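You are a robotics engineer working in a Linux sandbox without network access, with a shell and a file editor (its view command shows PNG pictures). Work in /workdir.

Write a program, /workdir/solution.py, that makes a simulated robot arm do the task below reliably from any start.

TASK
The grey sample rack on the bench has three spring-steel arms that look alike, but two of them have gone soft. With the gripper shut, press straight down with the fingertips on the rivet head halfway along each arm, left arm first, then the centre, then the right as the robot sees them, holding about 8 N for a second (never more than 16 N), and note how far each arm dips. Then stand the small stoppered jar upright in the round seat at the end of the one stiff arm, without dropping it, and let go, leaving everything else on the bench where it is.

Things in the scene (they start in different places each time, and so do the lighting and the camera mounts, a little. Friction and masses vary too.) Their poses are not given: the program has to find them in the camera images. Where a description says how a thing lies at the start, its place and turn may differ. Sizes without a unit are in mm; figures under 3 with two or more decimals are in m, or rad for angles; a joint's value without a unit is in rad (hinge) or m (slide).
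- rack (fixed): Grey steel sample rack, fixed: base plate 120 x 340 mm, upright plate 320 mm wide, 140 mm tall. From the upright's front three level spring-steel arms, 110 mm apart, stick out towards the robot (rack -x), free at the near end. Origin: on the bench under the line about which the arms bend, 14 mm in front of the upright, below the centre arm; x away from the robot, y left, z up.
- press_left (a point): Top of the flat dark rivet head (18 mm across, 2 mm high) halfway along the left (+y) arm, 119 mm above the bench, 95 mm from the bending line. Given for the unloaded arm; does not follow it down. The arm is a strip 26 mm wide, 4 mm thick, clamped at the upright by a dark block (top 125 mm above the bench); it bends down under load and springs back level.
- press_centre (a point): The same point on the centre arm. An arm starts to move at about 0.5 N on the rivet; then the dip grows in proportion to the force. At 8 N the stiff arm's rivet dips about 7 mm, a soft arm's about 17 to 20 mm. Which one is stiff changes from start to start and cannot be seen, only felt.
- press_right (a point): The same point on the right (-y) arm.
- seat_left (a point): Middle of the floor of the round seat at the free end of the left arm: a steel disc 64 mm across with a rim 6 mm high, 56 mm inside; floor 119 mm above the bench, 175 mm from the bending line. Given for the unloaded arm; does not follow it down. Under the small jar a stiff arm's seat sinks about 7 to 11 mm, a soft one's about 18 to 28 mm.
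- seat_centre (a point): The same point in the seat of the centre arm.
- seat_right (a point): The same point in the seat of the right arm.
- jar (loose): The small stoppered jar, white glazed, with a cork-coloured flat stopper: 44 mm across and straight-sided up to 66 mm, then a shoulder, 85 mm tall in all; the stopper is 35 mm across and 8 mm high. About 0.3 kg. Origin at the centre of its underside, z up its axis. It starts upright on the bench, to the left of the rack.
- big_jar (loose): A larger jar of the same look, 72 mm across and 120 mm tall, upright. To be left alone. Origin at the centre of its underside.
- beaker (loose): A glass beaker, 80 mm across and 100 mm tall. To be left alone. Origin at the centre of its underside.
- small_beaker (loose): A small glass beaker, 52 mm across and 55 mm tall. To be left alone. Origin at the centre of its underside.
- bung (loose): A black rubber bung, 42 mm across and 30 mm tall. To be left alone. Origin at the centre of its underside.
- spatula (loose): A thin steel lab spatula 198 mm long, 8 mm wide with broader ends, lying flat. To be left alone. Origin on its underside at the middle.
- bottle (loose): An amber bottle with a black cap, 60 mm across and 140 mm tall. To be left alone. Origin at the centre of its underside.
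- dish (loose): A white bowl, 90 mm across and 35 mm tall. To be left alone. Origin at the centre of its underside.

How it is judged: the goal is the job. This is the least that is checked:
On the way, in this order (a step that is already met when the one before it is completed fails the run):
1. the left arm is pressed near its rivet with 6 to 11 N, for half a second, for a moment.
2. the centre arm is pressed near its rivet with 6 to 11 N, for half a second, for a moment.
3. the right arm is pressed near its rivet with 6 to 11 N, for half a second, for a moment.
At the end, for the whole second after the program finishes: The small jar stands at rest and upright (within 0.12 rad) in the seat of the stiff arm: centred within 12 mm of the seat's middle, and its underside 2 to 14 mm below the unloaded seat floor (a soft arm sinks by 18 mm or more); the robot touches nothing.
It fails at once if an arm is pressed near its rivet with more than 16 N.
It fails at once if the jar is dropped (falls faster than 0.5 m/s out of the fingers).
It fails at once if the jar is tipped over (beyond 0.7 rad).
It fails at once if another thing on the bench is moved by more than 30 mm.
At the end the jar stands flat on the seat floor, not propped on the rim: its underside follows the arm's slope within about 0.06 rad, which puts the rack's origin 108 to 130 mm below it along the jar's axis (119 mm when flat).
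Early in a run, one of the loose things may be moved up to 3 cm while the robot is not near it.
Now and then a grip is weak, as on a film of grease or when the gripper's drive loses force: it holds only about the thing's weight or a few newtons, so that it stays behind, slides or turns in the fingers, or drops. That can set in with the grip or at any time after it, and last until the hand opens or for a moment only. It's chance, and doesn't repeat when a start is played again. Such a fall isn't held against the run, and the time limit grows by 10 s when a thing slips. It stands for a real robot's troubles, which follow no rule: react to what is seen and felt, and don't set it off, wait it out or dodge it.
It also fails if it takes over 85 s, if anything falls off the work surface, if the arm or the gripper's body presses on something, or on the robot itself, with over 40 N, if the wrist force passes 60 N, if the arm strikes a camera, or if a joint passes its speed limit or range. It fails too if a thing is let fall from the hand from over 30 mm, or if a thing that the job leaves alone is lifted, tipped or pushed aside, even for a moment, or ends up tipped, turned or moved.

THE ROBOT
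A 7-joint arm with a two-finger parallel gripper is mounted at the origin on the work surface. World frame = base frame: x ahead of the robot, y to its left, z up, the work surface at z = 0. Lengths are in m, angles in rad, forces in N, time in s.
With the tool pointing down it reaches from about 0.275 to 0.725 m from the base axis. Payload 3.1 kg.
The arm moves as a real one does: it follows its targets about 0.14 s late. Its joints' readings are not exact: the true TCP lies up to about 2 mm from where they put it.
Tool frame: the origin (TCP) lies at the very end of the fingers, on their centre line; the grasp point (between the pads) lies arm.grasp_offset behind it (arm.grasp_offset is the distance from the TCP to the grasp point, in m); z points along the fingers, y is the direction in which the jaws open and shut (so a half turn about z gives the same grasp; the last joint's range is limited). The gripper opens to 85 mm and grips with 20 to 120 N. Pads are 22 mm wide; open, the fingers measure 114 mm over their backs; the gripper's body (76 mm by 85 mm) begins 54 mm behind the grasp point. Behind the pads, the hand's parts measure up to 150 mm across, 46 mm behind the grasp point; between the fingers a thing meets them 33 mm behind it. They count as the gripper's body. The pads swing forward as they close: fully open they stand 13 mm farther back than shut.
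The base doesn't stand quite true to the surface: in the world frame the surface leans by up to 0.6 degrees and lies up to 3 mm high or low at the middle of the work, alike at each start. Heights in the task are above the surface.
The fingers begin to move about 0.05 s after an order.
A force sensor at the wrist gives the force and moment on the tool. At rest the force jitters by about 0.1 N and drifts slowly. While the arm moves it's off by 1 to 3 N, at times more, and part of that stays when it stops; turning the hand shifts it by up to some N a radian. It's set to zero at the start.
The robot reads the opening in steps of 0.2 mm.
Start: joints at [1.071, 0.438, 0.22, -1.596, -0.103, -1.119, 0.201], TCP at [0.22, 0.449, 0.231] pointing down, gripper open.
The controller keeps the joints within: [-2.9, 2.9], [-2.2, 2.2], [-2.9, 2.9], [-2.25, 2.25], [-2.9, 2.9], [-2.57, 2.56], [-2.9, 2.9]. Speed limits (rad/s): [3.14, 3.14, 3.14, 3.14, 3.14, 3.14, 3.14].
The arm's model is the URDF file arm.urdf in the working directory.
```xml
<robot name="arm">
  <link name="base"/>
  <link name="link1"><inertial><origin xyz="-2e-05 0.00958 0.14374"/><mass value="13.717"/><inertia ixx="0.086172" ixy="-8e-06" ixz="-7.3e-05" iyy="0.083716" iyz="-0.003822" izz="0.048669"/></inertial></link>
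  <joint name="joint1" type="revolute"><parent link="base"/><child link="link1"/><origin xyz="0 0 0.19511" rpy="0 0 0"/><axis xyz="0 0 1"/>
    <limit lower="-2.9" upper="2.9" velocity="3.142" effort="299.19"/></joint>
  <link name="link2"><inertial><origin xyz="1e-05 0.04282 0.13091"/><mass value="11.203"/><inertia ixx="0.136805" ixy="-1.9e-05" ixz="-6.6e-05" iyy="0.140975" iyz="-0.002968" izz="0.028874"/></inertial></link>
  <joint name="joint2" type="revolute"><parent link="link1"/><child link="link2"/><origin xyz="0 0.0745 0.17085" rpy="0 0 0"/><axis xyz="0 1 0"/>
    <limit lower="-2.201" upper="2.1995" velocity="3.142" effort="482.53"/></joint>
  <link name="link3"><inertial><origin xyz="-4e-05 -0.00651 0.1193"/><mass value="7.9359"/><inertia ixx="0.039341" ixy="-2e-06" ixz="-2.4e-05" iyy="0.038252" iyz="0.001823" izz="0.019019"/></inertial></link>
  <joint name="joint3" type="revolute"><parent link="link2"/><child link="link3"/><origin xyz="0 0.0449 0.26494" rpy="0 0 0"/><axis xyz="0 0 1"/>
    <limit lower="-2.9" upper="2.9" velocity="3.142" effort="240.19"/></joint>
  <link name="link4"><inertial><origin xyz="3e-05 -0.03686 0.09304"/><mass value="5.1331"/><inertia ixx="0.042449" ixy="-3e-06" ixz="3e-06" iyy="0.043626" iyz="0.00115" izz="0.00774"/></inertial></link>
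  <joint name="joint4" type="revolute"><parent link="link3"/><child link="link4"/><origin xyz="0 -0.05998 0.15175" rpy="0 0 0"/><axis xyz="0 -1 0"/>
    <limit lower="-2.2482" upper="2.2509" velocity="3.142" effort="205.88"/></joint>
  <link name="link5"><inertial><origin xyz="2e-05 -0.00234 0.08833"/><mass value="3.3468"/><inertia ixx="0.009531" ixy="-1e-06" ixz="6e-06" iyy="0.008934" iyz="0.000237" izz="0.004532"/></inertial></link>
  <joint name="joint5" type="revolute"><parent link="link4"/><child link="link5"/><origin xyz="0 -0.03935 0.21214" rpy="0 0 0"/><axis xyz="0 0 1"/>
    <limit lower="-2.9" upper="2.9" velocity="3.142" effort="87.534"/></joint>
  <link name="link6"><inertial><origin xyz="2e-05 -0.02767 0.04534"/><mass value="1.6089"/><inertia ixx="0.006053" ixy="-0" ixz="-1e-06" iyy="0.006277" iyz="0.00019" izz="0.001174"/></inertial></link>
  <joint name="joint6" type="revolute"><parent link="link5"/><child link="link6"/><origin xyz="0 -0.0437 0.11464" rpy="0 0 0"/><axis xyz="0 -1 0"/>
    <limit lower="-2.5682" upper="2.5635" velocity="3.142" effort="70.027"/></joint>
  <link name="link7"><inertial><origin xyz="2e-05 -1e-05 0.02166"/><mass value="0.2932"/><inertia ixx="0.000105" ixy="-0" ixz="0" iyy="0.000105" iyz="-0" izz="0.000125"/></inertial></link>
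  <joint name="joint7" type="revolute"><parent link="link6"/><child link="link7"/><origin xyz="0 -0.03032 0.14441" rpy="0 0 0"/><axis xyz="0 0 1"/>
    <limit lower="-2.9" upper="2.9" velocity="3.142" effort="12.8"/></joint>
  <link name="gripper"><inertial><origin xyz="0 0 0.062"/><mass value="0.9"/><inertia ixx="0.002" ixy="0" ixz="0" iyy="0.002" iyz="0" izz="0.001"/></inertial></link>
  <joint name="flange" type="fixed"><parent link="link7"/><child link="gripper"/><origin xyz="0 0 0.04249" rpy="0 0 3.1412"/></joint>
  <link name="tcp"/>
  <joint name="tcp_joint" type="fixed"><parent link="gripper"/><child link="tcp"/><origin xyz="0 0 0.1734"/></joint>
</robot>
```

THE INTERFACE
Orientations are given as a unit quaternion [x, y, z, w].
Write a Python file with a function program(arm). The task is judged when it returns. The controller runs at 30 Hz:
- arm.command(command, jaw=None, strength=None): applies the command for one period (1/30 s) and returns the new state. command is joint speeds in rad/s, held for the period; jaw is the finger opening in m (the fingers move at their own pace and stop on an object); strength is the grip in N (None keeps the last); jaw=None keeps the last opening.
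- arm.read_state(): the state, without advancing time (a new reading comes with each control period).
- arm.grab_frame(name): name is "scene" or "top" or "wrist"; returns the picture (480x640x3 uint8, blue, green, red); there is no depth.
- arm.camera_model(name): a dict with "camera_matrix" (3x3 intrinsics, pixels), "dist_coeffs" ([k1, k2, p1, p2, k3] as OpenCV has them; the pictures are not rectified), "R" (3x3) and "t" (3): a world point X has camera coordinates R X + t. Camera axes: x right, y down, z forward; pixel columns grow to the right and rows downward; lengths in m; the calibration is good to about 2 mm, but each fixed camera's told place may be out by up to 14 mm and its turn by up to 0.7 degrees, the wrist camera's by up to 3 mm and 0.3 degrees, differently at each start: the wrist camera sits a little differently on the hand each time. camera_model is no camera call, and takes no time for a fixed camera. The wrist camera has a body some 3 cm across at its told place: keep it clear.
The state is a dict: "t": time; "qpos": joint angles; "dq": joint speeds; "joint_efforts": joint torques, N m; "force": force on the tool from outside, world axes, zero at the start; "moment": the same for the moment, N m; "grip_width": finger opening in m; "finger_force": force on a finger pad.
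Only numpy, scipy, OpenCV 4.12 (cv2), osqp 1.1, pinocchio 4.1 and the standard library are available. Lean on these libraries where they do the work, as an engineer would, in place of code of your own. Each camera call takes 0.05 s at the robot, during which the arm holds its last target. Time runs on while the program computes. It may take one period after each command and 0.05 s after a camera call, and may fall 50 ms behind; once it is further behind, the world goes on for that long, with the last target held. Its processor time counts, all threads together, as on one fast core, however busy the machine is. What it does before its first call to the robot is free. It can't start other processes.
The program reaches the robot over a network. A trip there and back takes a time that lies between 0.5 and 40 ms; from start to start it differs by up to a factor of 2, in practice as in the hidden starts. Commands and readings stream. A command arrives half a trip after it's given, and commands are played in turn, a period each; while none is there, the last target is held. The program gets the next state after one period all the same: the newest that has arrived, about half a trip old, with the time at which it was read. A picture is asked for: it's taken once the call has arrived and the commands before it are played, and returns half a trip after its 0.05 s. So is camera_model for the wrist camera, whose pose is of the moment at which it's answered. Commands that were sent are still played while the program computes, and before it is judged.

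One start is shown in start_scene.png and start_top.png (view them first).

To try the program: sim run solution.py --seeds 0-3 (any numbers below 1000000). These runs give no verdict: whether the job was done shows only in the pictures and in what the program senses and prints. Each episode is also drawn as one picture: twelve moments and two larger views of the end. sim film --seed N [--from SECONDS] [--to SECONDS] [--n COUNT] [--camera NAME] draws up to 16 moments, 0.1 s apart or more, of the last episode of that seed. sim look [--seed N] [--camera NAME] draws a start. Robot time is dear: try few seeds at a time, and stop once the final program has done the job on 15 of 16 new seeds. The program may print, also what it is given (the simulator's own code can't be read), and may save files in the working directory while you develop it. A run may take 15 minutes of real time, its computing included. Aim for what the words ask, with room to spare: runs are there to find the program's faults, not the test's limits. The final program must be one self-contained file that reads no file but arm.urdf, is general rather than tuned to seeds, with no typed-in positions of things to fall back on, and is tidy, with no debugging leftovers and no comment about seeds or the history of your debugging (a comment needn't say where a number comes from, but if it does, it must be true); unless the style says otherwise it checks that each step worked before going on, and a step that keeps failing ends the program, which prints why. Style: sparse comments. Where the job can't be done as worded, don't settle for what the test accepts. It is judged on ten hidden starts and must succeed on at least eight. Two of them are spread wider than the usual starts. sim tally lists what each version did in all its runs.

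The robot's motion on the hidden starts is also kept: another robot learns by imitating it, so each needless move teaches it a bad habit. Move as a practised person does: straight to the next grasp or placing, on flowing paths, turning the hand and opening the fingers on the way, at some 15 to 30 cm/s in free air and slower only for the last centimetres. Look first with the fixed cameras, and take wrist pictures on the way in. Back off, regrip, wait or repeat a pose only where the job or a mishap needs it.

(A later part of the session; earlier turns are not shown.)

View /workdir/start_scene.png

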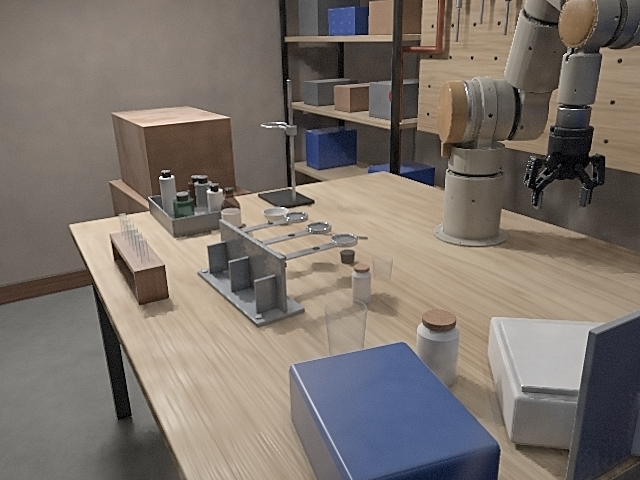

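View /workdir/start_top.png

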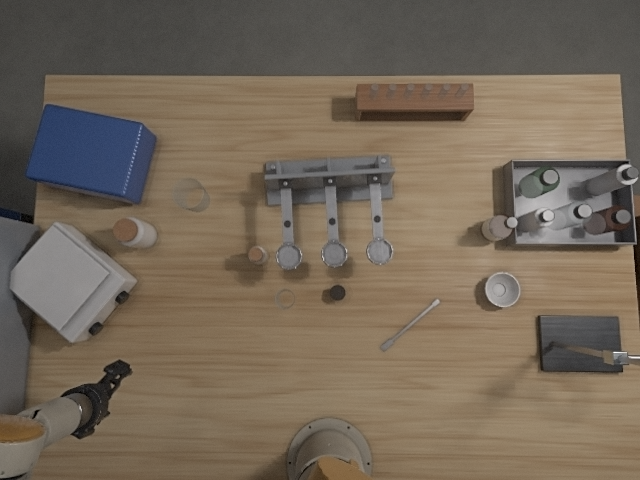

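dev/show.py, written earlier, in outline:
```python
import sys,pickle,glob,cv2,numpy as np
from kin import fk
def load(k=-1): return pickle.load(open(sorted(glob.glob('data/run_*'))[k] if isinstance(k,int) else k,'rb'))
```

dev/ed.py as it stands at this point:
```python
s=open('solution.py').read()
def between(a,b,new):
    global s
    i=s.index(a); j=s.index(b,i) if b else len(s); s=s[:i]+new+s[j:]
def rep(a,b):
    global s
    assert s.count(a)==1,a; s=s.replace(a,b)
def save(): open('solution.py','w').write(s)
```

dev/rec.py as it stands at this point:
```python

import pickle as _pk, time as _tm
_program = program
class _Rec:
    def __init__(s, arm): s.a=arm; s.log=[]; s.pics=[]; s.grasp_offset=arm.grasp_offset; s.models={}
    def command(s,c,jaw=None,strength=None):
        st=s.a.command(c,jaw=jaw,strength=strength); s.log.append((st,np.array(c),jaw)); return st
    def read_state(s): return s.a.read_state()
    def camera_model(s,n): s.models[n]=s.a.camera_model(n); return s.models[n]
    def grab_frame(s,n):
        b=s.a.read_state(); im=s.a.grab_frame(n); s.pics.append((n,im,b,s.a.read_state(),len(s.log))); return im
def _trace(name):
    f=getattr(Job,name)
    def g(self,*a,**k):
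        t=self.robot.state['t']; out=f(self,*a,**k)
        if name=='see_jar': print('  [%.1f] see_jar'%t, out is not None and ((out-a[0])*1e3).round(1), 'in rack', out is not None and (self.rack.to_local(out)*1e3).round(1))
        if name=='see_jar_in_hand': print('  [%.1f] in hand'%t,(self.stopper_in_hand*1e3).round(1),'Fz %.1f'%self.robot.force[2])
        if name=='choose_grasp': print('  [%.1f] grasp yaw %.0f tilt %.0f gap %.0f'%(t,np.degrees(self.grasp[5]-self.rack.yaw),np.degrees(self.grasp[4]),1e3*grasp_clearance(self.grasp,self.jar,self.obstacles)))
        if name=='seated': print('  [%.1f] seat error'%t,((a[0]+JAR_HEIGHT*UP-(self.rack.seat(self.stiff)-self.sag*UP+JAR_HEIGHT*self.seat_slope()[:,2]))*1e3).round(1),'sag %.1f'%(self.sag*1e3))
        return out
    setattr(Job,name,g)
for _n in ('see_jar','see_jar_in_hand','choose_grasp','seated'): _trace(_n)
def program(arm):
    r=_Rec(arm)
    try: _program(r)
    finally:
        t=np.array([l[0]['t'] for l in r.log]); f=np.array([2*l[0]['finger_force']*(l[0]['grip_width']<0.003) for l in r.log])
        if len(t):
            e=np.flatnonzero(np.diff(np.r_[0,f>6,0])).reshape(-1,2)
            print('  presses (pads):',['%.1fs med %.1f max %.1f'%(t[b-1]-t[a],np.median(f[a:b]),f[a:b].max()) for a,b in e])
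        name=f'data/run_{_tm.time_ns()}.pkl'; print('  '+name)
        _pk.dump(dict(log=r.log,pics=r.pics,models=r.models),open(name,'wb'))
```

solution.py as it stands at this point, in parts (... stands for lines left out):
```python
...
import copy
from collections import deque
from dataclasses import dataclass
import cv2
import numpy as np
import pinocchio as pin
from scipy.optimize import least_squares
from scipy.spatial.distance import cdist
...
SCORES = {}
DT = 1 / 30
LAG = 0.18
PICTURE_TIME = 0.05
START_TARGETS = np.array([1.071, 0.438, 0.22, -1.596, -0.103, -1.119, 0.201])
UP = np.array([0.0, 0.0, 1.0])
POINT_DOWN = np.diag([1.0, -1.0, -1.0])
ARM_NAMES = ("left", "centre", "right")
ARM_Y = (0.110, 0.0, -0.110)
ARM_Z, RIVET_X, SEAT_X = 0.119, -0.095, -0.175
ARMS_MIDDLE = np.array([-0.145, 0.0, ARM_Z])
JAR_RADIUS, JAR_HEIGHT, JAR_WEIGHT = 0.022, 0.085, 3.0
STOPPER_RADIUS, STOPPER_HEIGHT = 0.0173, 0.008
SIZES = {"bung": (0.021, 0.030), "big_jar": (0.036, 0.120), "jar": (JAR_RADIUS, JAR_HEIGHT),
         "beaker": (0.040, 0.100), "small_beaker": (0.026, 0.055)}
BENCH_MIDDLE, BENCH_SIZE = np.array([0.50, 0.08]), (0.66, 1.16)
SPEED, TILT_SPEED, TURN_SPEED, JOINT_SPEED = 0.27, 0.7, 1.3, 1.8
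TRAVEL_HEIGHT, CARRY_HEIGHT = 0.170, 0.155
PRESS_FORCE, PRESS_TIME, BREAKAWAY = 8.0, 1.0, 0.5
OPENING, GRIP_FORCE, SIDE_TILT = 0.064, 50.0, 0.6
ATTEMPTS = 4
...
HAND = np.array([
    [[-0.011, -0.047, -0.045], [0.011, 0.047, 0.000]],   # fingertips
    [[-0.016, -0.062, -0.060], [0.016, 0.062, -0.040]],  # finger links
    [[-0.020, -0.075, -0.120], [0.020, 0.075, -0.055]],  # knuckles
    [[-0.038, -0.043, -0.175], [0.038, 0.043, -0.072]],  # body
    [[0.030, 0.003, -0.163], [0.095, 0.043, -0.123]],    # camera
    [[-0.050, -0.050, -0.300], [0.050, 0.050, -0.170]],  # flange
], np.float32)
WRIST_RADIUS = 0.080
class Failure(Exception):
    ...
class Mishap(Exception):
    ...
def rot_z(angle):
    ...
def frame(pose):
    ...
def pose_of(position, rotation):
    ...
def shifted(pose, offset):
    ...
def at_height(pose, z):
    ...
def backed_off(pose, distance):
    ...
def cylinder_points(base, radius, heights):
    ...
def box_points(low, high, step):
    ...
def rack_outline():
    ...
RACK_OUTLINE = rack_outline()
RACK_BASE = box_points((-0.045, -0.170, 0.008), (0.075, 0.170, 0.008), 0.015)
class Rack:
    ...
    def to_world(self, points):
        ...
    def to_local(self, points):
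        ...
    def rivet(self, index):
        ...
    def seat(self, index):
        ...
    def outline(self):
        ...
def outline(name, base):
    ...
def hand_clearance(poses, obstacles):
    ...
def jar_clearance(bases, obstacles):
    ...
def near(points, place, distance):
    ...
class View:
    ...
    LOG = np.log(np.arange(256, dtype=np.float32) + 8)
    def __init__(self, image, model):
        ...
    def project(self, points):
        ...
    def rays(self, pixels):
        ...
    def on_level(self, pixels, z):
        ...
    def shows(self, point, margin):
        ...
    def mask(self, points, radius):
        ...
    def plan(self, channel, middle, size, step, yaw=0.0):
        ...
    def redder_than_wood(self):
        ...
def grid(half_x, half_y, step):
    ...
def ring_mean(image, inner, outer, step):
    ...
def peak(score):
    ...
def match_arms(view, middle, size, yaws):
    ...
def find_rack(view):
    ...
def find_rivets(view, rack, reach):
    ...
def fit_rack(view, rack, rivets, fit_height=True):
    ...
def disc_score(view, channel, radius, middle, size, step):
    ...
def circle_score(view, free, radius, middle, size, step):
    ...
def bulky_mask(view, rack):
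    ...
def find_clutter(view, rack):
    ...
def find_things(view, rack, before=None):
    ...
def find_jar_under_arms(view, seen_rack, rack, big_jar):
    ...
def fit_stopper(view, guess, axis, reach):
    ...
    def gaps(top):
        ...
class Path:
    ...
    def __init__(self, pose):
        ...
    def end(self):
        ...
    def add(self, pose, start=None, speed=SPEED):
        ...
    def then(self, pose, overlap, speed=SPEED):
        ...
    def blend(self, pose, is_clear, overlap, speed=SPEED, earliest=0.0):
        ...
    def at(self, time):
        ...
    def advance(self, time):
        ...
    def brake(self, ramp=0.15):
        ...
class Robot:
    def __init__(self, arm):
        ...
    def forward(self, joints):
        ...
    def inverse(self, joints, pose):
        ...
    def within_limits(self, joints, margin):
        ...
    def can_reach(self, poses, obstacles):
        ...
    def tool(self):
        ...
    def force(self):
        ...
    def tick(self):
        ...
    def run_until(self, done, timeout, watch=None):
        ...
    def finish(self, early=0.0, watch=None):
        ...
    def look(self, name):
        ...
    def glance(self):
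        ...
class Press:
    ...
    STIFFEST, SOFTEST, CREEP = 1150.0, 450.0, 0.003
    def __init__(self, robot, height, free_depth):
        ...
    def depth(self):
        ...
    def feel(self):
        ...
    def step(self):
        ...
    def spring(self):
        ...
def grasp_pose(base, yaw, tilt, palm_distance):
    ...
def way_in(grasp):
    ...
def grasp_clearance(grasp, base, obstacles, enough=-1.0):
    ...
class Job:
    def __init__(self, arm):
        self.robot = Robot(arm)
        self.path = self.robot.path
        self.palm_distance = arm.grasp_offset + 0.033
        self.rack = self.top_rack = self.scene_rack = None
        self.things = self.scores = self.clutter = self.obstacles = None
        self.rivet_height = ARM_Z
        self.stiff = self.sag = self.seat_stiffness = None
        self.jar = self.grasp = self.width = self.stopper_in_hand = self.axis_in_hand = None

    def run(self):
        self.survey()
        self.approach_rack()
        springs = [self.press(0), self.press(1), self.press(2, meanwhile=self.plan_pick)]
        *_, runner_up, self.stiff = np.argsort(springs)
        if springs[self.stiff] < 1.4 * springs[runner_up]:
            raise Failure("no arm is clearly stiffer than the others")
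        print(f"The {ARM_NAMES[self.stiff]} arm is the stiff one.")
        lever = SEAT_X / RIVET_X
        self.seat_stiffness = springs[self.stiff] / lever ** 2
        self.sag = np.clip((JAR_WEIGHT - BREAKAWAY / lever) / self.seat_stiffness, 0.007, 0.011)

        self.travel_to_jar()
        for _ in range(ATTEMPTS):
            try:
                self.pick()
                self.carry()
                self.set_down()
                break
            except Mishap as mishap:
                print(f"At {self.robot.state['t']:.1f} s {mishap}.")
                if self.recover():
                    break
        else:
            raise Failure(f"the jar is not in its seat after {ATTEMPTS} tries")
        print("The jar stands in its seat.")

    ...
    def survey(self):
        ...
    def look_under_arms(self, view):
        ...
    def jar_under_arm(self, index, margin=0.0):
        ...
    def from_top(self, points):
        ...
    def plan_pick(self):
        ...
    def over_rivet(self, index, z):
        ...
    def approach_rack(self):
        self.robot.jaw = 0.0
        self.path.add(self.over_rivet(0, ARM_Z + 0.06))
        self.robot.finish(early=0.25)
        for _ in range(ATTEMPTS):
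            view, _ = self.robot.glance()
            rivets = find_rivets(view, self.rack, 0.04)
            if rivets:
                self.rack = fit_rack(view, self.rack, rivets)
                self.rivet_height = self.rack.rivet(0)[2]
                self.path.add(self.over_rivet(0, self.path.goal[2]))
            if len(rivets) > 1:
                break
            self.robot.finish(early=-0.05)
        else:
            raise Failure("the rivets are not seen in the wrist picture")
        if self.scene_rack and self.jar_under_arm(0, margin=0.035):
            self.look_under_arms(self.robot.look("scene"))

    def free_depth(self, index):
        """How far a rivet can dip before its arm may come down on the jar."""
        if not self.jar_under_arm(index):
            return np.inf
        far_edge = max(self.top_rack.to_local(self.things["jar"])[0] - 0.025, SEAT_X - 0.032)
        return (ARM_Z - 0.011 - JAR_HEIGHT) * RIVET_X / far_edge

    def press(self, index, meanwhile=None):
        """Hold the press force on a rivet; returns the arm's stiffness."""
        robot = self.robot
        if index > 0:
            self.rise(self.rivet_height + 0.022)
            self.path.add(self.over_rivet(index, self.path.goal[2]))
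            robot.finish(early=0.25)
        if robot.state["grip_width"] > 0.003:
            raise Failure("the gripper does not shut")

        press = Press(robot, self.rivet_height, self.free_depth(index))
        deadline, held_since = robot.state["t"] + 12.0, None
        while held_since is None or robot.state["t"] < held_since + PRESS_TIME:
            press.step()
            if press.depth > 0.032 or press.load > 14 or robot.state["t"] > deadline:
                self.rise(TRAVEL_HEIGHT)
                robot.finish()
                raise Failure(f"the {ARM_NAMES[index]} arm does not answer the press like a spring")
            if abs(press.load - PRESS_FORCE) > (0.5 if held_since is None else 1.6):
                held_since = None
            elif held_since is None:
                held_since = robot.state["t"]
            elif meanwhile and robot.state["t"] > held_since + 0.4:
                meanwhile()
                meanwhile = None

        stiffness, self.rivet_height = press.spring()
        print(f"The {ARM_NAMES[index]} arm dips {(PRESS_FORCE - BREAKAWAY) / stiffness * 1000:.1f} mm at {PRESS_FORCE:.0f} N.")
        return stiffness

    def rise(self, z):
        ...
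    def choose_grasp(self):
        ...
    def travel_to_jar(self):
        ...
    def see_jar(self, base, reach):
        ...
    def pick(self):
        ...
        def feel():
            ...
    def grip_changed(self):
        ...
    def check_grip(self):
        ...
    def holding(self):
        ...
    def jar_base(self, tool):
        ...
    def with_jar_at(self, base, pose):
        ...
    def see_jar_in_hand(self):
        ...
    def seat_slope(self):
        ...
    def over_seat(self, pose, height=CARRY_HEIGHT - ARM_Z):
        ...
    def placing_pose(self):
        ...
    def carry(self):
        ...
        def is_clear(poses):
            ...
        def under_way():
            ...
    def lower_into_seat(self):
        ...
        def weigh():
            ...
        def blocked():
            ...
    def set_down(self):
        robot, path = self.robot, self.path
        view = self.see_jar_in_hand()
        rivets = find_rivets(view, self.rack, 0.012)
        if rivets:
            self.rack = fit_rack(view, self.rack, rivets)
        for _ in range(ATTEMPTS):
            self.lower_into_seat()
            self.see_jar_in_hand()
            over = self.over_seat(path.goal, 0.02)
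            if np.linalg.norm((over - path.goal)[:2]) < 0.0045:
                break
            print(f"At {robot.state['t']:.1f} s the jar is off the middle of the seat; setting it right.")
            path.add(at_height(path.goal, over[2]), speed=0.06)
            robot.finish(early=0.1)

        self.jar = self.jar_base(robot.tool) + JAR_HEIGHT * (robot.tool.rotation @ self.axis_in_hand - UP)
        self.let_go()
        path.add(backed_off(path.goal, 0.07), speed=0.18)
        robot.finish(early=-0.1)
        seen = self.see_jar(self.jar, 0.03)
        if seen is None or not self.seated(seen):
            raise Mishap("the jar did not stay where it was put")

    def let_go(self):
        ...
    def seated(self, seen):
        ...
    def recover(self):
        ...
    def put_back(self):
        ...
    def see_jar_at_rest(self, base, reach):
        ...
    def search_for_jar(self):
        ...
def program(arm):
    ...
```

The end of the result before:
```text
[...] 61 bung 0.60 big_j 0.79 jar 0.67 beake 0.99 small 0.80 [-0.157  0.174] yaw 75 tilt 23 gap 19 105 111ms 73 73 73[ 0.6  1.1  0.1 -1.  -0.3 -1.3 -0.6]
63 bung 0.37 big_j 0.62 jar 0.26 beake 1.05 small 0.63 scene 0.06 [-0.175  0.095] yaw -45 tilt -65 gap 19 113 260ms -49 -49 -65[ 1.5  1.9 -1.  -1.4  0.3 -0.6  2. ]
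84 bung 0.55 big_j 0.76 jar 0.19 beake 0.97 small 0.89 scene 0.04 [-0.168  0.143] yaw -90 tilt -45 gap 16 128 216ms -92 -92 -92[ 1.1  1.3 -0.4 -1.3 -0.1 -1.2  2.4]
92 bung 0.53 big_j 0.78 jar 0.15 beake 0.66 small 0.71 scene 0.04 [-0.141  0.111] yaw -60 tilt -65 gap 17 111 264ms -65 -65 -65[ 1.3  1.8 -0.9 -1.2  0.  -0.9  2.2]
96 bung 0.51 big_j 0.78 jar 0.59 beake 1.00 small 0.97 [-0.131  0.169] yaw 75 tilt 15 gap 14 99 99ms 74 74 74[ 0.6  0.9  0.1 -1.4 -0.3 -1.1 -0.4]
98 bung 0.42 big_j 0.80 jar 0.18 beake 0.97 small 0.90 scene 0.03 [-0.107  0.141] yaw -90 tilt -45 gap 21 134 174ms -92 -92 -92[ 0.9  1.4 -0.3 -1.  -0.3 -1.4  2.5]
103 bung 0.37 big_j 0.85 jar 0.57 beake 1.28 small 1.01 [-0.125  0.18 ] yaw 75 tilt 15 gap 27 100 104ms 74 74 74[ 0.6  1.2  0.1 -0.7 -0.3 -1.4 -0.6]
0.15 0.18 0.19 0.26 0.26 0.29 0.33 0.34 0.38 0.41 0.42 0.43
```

```bash
cd /workdir; cat > dev/t_riv.py <<'E'
import sys,time; sys.path[:0]=['.','dev']
from solution import *; from show import load,fk
np.set_printoptions(precision=1,suppress=True)
rows=[]
for f in sys.argv[1:]:
    d=load(f); r=find_rack(View(d['pics'][0][1],d['models']['top'])); wm=d['models']['wrist']; mount=pin.SE3(wm['R'],wm['t'])*fk(d['pics'][0][2]['qpos'])
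    W=[p for p in d['pics'] if p[0]=='wrist']; row=[]
    for n,im,b,a,k in [W[0]]+W[-3:]:
        T=fk(b['qpos']); C=mount*T.inverse(); w=View(im,{**wm,'R':C.rotation,'t':C.translation})
        if a['t']<5: r=fit_rack(w,r,find_rivets(w,r,0.04)); continue
        im=im.copy()
        for i in range(3):
            for P in (cylinder_points(r.rivet(i),0.009,[0]),cylinder_points(r.seat(i),0.030,[0.006])):
                for p in w.project(P): cv2.circle(im,tuple(np.clip(p,-999,999).round().astype(int).tolist()),2,(0,0,255),-1)
        row.append(im)
    rows.append(np.hstack(row))
cv2.imwrite('m.png',np.vstack(rows))
E
python dev/t_riv.py data/run_1799223364613428855.pkl data/run_1799223363166923781.pkl data/run_1799223360406224506.pkl
```

View /workdir/m.png

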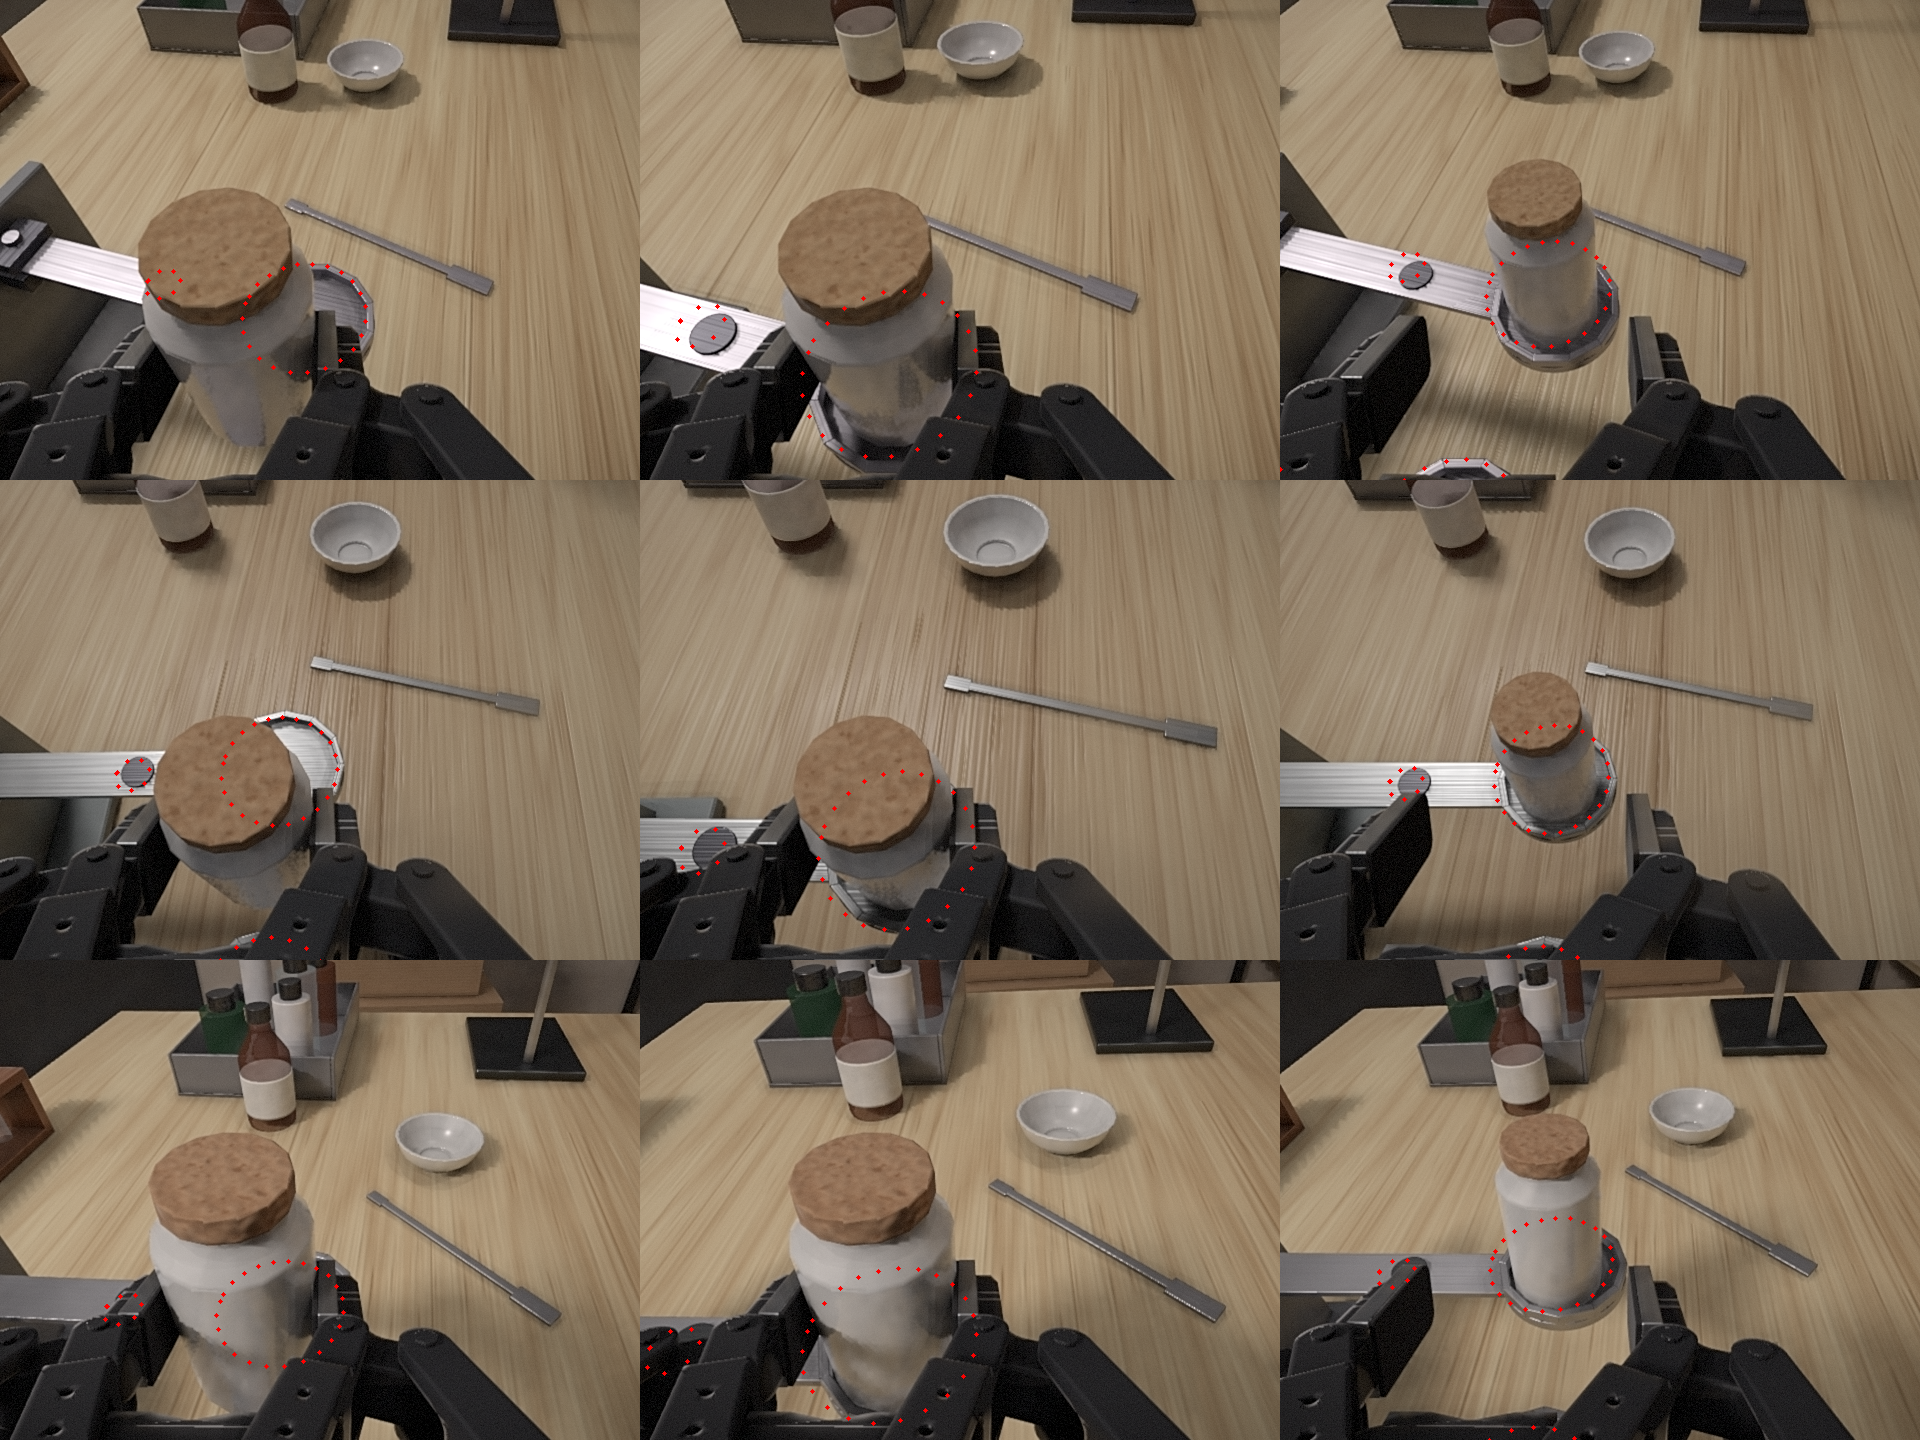

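```bash
cd /workdir; cat > dev/e9.py <<'E'
from ed import *
rep("springs = [self.press(0), self.press(1), self.press(2, meanwhile=self.plan_pick)]",
    "springs = [self.press(0, lambda: self.sight_rivet(1)), self.press(1, lambda: self.sight_rivet(2)),\n                   self.press(2, self.plan_pick)]")
rep("def press(self, index, meanwhile=None):\n        \"\"\"Hold the press force on a rivet; returns the arm's stiffness.","def press(self, index, meanwhile):\n        \"\"\"Hold the press force on a rivet, calling `meanwhile` once the hand is still. Returns the arm's stiffness.")
rep('''    def free_depth(self''','''    def sight_rivet(self, index):
        """Still pictures of the centre and right rivets give the rack's turn better than the one taken on the move."""
        view, _ = self.robot.glance()
        rivets = find_rivets(view, self.rack, 0.012)
        if index in rivets:
            self.sighted[index] = rivets[index]
        if len(self.sighted) == 2:
            yaw = fit_rack(view, self.rack, self.sighted).yaw
            pivot = np.array([RIVET_X, ARM_Y[0] / 2, 0.0])
            self.rack = Rack(self.rack.to_world(pivot) - rot_z(yaw) @ pivot, yaw)

    def free_depth(self''')
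rep("        self.rivet_height = ARM_Z\n","        self.rivet_height, self.sighted = ARM_Z, {}\n")
rep('''            self.rack = fit_rack(view, self.rack, rivets)
        for _ in range(ATTEMPTS):
            self.lower''','''            # Seat and jar now come from one picture, so the camera's mounting error cancels.
            self.rack = fit_rack(view, self.rack, rivets)
        else:
            self.stopper_in_hand[1] = 0.0
        for _ in range(ATTEMPTS):
            self.lower''')
save()
E
PYTHONPATH=dev python dev/e9.py; sed -i "s/        if name=='seated'/        if name=='sight_rivet' and a[0]==2: print('  sighted',list(self.sighted),'yaw %.2f'%np.degrees(self.rack.yaw))\n        if name=='approach_rack': print('  first yaw %.2f top %.2f'%(np.degrees(self.rack.yaw),np.degrees(self.top_rack.yaw)))\n        if name=='set_down': print('  last yaw %.2f'%np.degrees(self.rack.yaw))\n&/; s/'choose_grasp','seated')/'choose_grasp','seated','sight_rivet','approach_rack','set_down')/" dev/rec.py
cat solution.py dev/rec.py > dev/traced.py; for s in 84 63 58 59; do sim run dev/traced.py --seeds $s > dev/out_$s.txt & done; wait; cat dev/out_{84,63,58,59}.txt
```

```text
seed 84: ran (5.9 s, 0.12 s of it while the program computed)
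  peaks (forces smoothed over 0.04 s; joint_speed as a share of its limit): {'wrist_N': 16.77, 'joint_speed': 0.17}
  printed:
      first yaw 5.79 top 5.26
    Stopped: the left arm does not answer the press like a spring.
      presses (pads): ['0.9s med 7.8 max 16.7']
      data/run_1799223506389726772.pkl
seed 84 drawn, picture: /workdir/pics/film_24_84.png
1 run
seed 63: ran (22.59 s, 0.25 s of it while the program computed)
  peaks (forces smoothed over 0.04 s; joint_speed as a share of its limit): {'wrist_N': 11.01, 'joint_speed': 0.57}
  printed:
      first yaw 0.75 top 0.29
    The left arm dips 11.2 mm at 8 N.
      sighted [1, 2] yaw 0.16
    The centre arm dips 7.4 mm at 8 N.
      [11.4] grasp yaw -30 tilt -55 gap 16
    The right arm dips 17.8 mm at 8 N.
    The centre arm is the stiff one.
      [14.5] see_jar [-0.6 -0.1  0. ] in rack [-177.9  121.7    2.7]
      [18.4] in hand [ 43.4  -3.  -43.1] Fz -4.6
      [20.1] in hand [ 43.4  -2.8 -43.1] Fz 1.6
      [21.2] see_jar [-0.3  0.1  0. ] in rack [-179.7   -0.2  110.8]
      [21.3] seat error [-0.2 -0.2  1.1] sag 9.2
      last yaw 0.16
    The jar stands in its seat.
      presses (pads): ['3.1s med 8.0 max 9.7', '1.6s med 7.9 max 8.0', '1.8s med 7.9 max 8.2']
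      data/run_1799223522187150591.pkl
seed 63 drawn, picture: /workdir/pics/film_26_63.png
1 run
seed 58: ran (21.42 s, 0.56 s of it while the program computed)
  peaks (forces smoothed over 0.04 s; joint_speed as a share of its limit): {'wrist_N': 10.33, 'joint_speed': 0.41}
  printed:
      first yaw -3.22 top -3.47
    The left arm dips 17.4 mm at 8 N.
      sighted [2] yaw -3.22
    The centre arm dips 7.2 mm at 8 N.
      [10.3] grasp yaw -90 tilt 23 gap 0
    The right arm dips 15.9 mm at 8 N.
    The centre arm is the stiff one.
      [13.0] see_jar [ -4.  -13.8   0. ] in rack [-93.7  67.1   1.2]
      [13.0] grasp yaw -90 tilt 15 gap -1
      [14.1] see_jar [-0.2  0.1  0. ] in rack [-93.9  67.2   1.2]
      [17.1] in hand [ -6.6  -2.1 -36.3] Fz -4.2
      [18.9] in hand [ -6.7  -2.1 -36.2] Fz 1.5
      [20.1] see_jar [-0.3  1.5  0. ] in rack [-179.3    1.6  108. ]
      [20.1] seat error [ 0.2  1.6 -2. ] sag 8.9
      last yaw -3.22
    The jar stands in its seat.
      presses (pads): ['1.8s med 7.9 max 8.2', '1.7s med 7.9 max 8.0', '1.8s med 7.9 max 8.1']
      data/run_1799223520894717786.pkl
seed 58 drawn, picture: /workdir/pics/film_27_58.png
1 run
seed 59: ran (21.33 s, 0.22 s of it while the program computed)
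  peaks (forces smoothed over 0.04 s; joint_speed as a share of its limit): {'wrist_N': 10.52, 'joint_speed': 0.5}
  printed:
      first yaw 0.91 top 0.16
    The left arm dips 16.3 mm at 8 N.
      sighted [1] yaw 0.91
    The centre arm dips 17.7 mm at 8 N.
      [10.1] grasp yaw -30 tilt 0 gap 14
    The right arm dips 7.2 mm at 8 N.
    The right arm is the stiff one.
      [12.9] see_jar [4.9 0.5 0. ] in rack [-57.5 381.4   4.7]
      [17.0] in hand [  0.9  -1.6 -39.4] Fz -3.4
      [18.9] in hand [  0.8  -1.6 -39.6] Fz 1.0
      [20.0] see_jar [-1.1  0.5  0. ] in rack [-180.2 -109.3  109.4]
      [20.0] seat error [-0.9  0.7 -0.6] sag 8.9
      last yaw 0.95
    The jar stands in its seat.
      presses (pads): ['1.7s med 7.9 max 8.2', '1.7s med 7.9 max 8.2', '1.7s med 7.9 max 8.0']
      data/run_1799223521867442192.pkl
seed 59 drawn, picture: /workdir/pics/film_25_59.png
1 run
```

```bash
cd /workdir; cat > dev/t_press.py <<'E'
import sys; sys.path[:0]=['.','dev']
from solution import *; from show import load,fk
np.set_printoptions(precision=1,suppress=True)
d=load(sys.argv[1]); L=d['log']; C=START_TARGETS+np.cumsum([l[1] for l in L],0)/30
v=View(d['pics'][0][1],d['models']['top']); r=find_rack(v); th,_=find_things(v,r); sr=None
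for n,im,b,a,k in d['pics']:
    if n=='scene':
        w=View(im,d['models']['scene']); sr=sr or match_arms(w,r.to_world(ARMS_MIDDLE),(0.3,0.46),[r.yaw])[1]; p=find_jar_under_arms(w,sr,r,th.get('big_jar')); print(a['t'],SCORES['scene'],p is not None and r.to_local(p)*1e3)
for l,c in zip(L,C):
    if float(sys.argv[2])<l[0]['t']<float(sys.argv[3]): print('%.2f z %.1f cmd %.1f pads %.1f'%(l[0]['t'],1e3*fk(l[0]['qpos']).translation[2],1e3*fk(c).translation[2],2*l[0]['finger_force']),l[0]['force'])
E
python dev/t_press.py data/run_1799223506389726772.pkl 2.6 4.3; python dev/t_press.py data/run_1799223522187150591.pkl 2.8 5.2 | awk 'NR<3||NR%2'; sim film --seed 84 --from 0 --to 4.2 --n 8 --camera scene
```

```text
0.225 0.04193774238228798 [-167.9  143.     0. ]
2.0667 0.041588373482227325 [-167.4  142.5    0. ]
2.63 z 129.6 cmd 117.3 pads 0.0 [ 1.4 -0.3 -0.3]
2.67 z 126.0 cmd 116.3 pads 0.0 [ 0.7 -0.1 -0.6]
2.70 z 122.9 cmd 115.7 pads 0.0 [-0.  -0.6 -0.4]
2.73 z 120.4 cmd 115.3 pads 0.0 [ 0.7  0.7 -0.5]
2.77 z 118.5 cmd 114.9 pads 0.0 [ 0.4  0.3 -1.1]
2.80 z 117.3 cmd 113.8 pads 1.4 [-0.7  0.7  0.9]
2.83 z 116.6 cmd 113.0 pads 1.5 [-1.4  1.   1.1]
2.87 z 116.1 cmd 112.1 pads 1.8 [-1.6  0.6  1.7]
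2.90 z 115.6 cmd 111.4 pads 2.1 [-2.1  0.4  2.1]
2.93 z 114.9 cmd 110.9 pads 2.5 [-2.   1.3  2.2]
2.97 z 114.1 cmd 109.6 pads 3.0 [-2.1  0.9  2.9]
3.00 z 113.3 cmd 108.2 pads 3.4 [-1.7  0.2  3.6]
3.03 z 112.5 cmd 107.2 pads 3.8 [-2.5  0.1  4. ]
3.07 z 111.6 cmd 106.6 pads 4.4 [-3.2  0.4  4.6]
3.10 z 110.4 cmd 106.3 pads 5.0 [-2.2 -0.4  5.5]
3.13 z 109.3 cmd 106.3 pads 5.5 [-1.2  0.1  5.3]
3.17 z 108.3 cmd 106.1 pads 5.9 [-0.8  0.   5. ]
3.20 z 107.6 cmd 105.6 pads 6.1 [-0.9 -0.1  5.9]
3.23 z 107.2 cmd 105.3 pads 6.2 [-1.4 -0.4  5.7]
3.27 z 106.9 cmd 105.1 pads 6.3 [-1.9 -0.4  6.1]
3.30 z 106.6 cmd 105.0 pads 6.5 [-1.8 -0.4  6.3]
3.33 z 106.4 cmd 104.9 pads 6.6 [-2.1 -0.5  6.5]
3.37 z 106.1 cmd 104.8 pads 6.7 [-1.8 -0.6  6.6]
3.40 z 105.9 cmd 104.7 pads 6.8 [-1.9 -0.6  6.4]
3.43 z 105.7 cmd 104.6 pads 6.9 [-1.8 -0.5  6.5]
3.47 z 105.6 cmd 104.5 pads 6.9 [-1.8 -0.5  6.6]
3.50 z 105.5 cmd 104.4 pads 7.0 [-1.6 -0.3  6.8]
3.53 z 105.4 cmd 104.3 pads 7.0 [-1.8 -0.5  6.8]
3.57 z 105.3 cmd 104.2 pads 7.1 [-1.5 -0.4  7. ]
3.60 z 105.2 cmd 104.1 pads 7.4 [-1.6 -0.3  7.4]
3.63 z 105.2 cmd 104.0 pads 8.1 [-1.9 -0.4  7.9]
3.67 z 105.1 cmd 104.0 pads 8.8 [-2.  -0.2  8.5]
3.70 z 105.1 cmd 104.0 pads 9.4 [-2.1 -0.2  9.4]
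3.73 z 105.1 cmd 104.0 pads 13.4 [-3.2 -0.1 13.2]
3.77 z 105.2 cmd 104.2 pads 13.6 [-3.4 -0.2 13.5]
3.80 z 105.3 cmd 104.4 pads 15.6 [-3.9 -0.2 15.3]
3.83 z 105.3 cmd 104.5 pads 16.6 [-4.2 -0.  16.1]
3.87 z 105.3 cmd 104.7 pads 16.2 [-4.2  0.1 15.7]
3.90 z 105.3 cmd 105.3 pads 16.7 [-4.2  0.  16.3]
3.93 z 105.3 cmd 106.3 pads 16.6 [-4.3 -0.1 16.3]
3.97 z 105.3 cmd 108.0 pads 16.5 [-4.2  0.  16. ]
4.00 z 105.3 cmd 110.4 pads 16.7 [-4.2  0.  16.2]
4.03 z 105.3 cmd 113.5 pads 16.6 [-4.3  0.  16.1]
4.07 z 105.4 cmd 117.3 pads 14.9 [-2.2  0.4 14.4]
4.10 z 105.7 cmd 121.6 pads 6.0 [3.3 0.7 5.4]
4.13 z 106.7 cmd 126.5 pads 5.2 [4.7 1.5 4.2]
4.17 z 108.8 cmd 131.8 pads 3.7 [3.7 1.  1.6]
4.20 z 112.0 cmd 137.2 pads 1.9 [ 1.8 -1.4  0.6]
4.23 z 115.9 cmd 142.7 pads 0.0 [ 0.1  0.2 -1.7]
4.27 z 120.6 cmd 147.9 pads 0.0 [-0.4  0.1 -0.7]
0.2167 0.05519140511751175 [-175.3   94.6    0. ]
2.0833 0.03931717947125435 [-177.3  121.7    0. ]
2.82 z 117.8 cmd 113.3 pads 1.1 [ 0.2 -0.9  0.9]
2.88 z 116.7 cmd 111.4 pads 1.4 [ 0.5 -0.9  1.7]
2.95 z 115.4 cmd 110.1 pads 2.2 [ 0.8 -1.5  2.8]
3.02 z 113.4 cmd 107.3 pads 3.2 [ 1.7 -2.1  2.5]
3.08 z 111.4 cmd 105.7 pads 4.3 [ 1.5 -2.9  4. ]
3.15 z 109.0 cmd 105.4 pads 5.6 [ 3.4 -2.6  5.4]
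3.22 z 107.2 cmd 105.0 pads 6.4 [ 4.7 -3.4  5.4]
3.28 z 106.6 cmd 104.8 pads 6.6 [ 4.2 -3.7  6.4]
3.35 z 106.4 cmd 104.6 pads 6.7 [ 3.9 -3.9  6.5]
3.42 z 106.2 cmd 104.4 pads 6.8 [ 3.7 -4.   6.7]
3.48 z 106.0 cmd 104.2 pads 6.9 [ 3.7 -4.   6.7]
3.55 z 105.8 cmd 104.0 pads 7.0 [ 4.2 -3.9  7. ]
3.62 z 105.6 cmd 103.8 pads 7.1 [ 4.1 -4.   7. ]
3.68 z 105.4 cmd 103.7 pads 7.4 [ 4.  -4.2  7.4]
3.75 z 105.4 cmd 103.6 pads 8.6 [ 3.4 -4.2  8.6]
3.82 z 105.3 cmd 103.6 pads 9.6 [ 3.3 -4.5  9.6]
3.88 z 105.3 cmd 103.7 pads 9.7 [ 3.3 -4.3  9.6]
3.95 z 105.3 cmd 103.9 pads 9.7 [ 3.1 -4.2  9.8]
4.02 z 105.3 cmd 104.0 pads 9.7 [ 3.3 -4.2  9.8]
4.08 z 105.3 cmd 104.1 pads 9.7 [ 3.2 -4.3  9.9]
4.15 z 105.3 cmd 104.3 pads 9.7 [ 3.3 -4.4  9.9]
4.22 z 105.3 cmd 104.4 pads 9.7 [ 3.2 -4.3  9.6]
4.28 z 105.3 cmd 104.6 pads 9.7 [ 3.2 -4.3  9.7]
4.35 z 105.3 cmd 104.7 pads 9.7 [ 3.2 -4.2  9.7]
4.42 z 105.3 cmd 104.8 pads 9.7 [ 3.3 -4.2  9.7]
4.48 z 105.3 cmd 105.0 pads 9.7 [ 3.1 -4.3  9.7]
4.55 z 105.3 cmd 105.1 pads 9.7 [ 3.1 -4.3  9.8]
4.62 z 105.3 cmd 106.2 pads 9.7 [ 3.3 -4.2  9.8]
4.68 z 105.3 cmd 106.7 pads 9.7 [ 3.3 -4.4  9.7]
4.75 z 105.3 cmd 106.9 pads 9.7 [ 3.2 -4.3  9.8]
4.82 z 105.3 cmd 107.6 pads 9.7 [ 3.3 -4.3  9.8]
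4.88 z 105.3 cmd 108.2 pads 9.7 [ 3.2 -4.1  9.6]
4.95 z 105.3 cmd 108.4 pads 8.7 [ 4.9 -3.6  8.7]
5.02 z 105.4 cmd 108.2 pads 8.4 [ 5.7 -3.4  8.5]
5.08 z 105.4 cmd 108.4 pads 8.3 [ 6.1 -3.3  8.4]
5.15 z 105.4 cmd 108.6 pads 8.2 [ 6.2 -3.2  8.4]
picture: /workdir/pics/part_0_84.png
```

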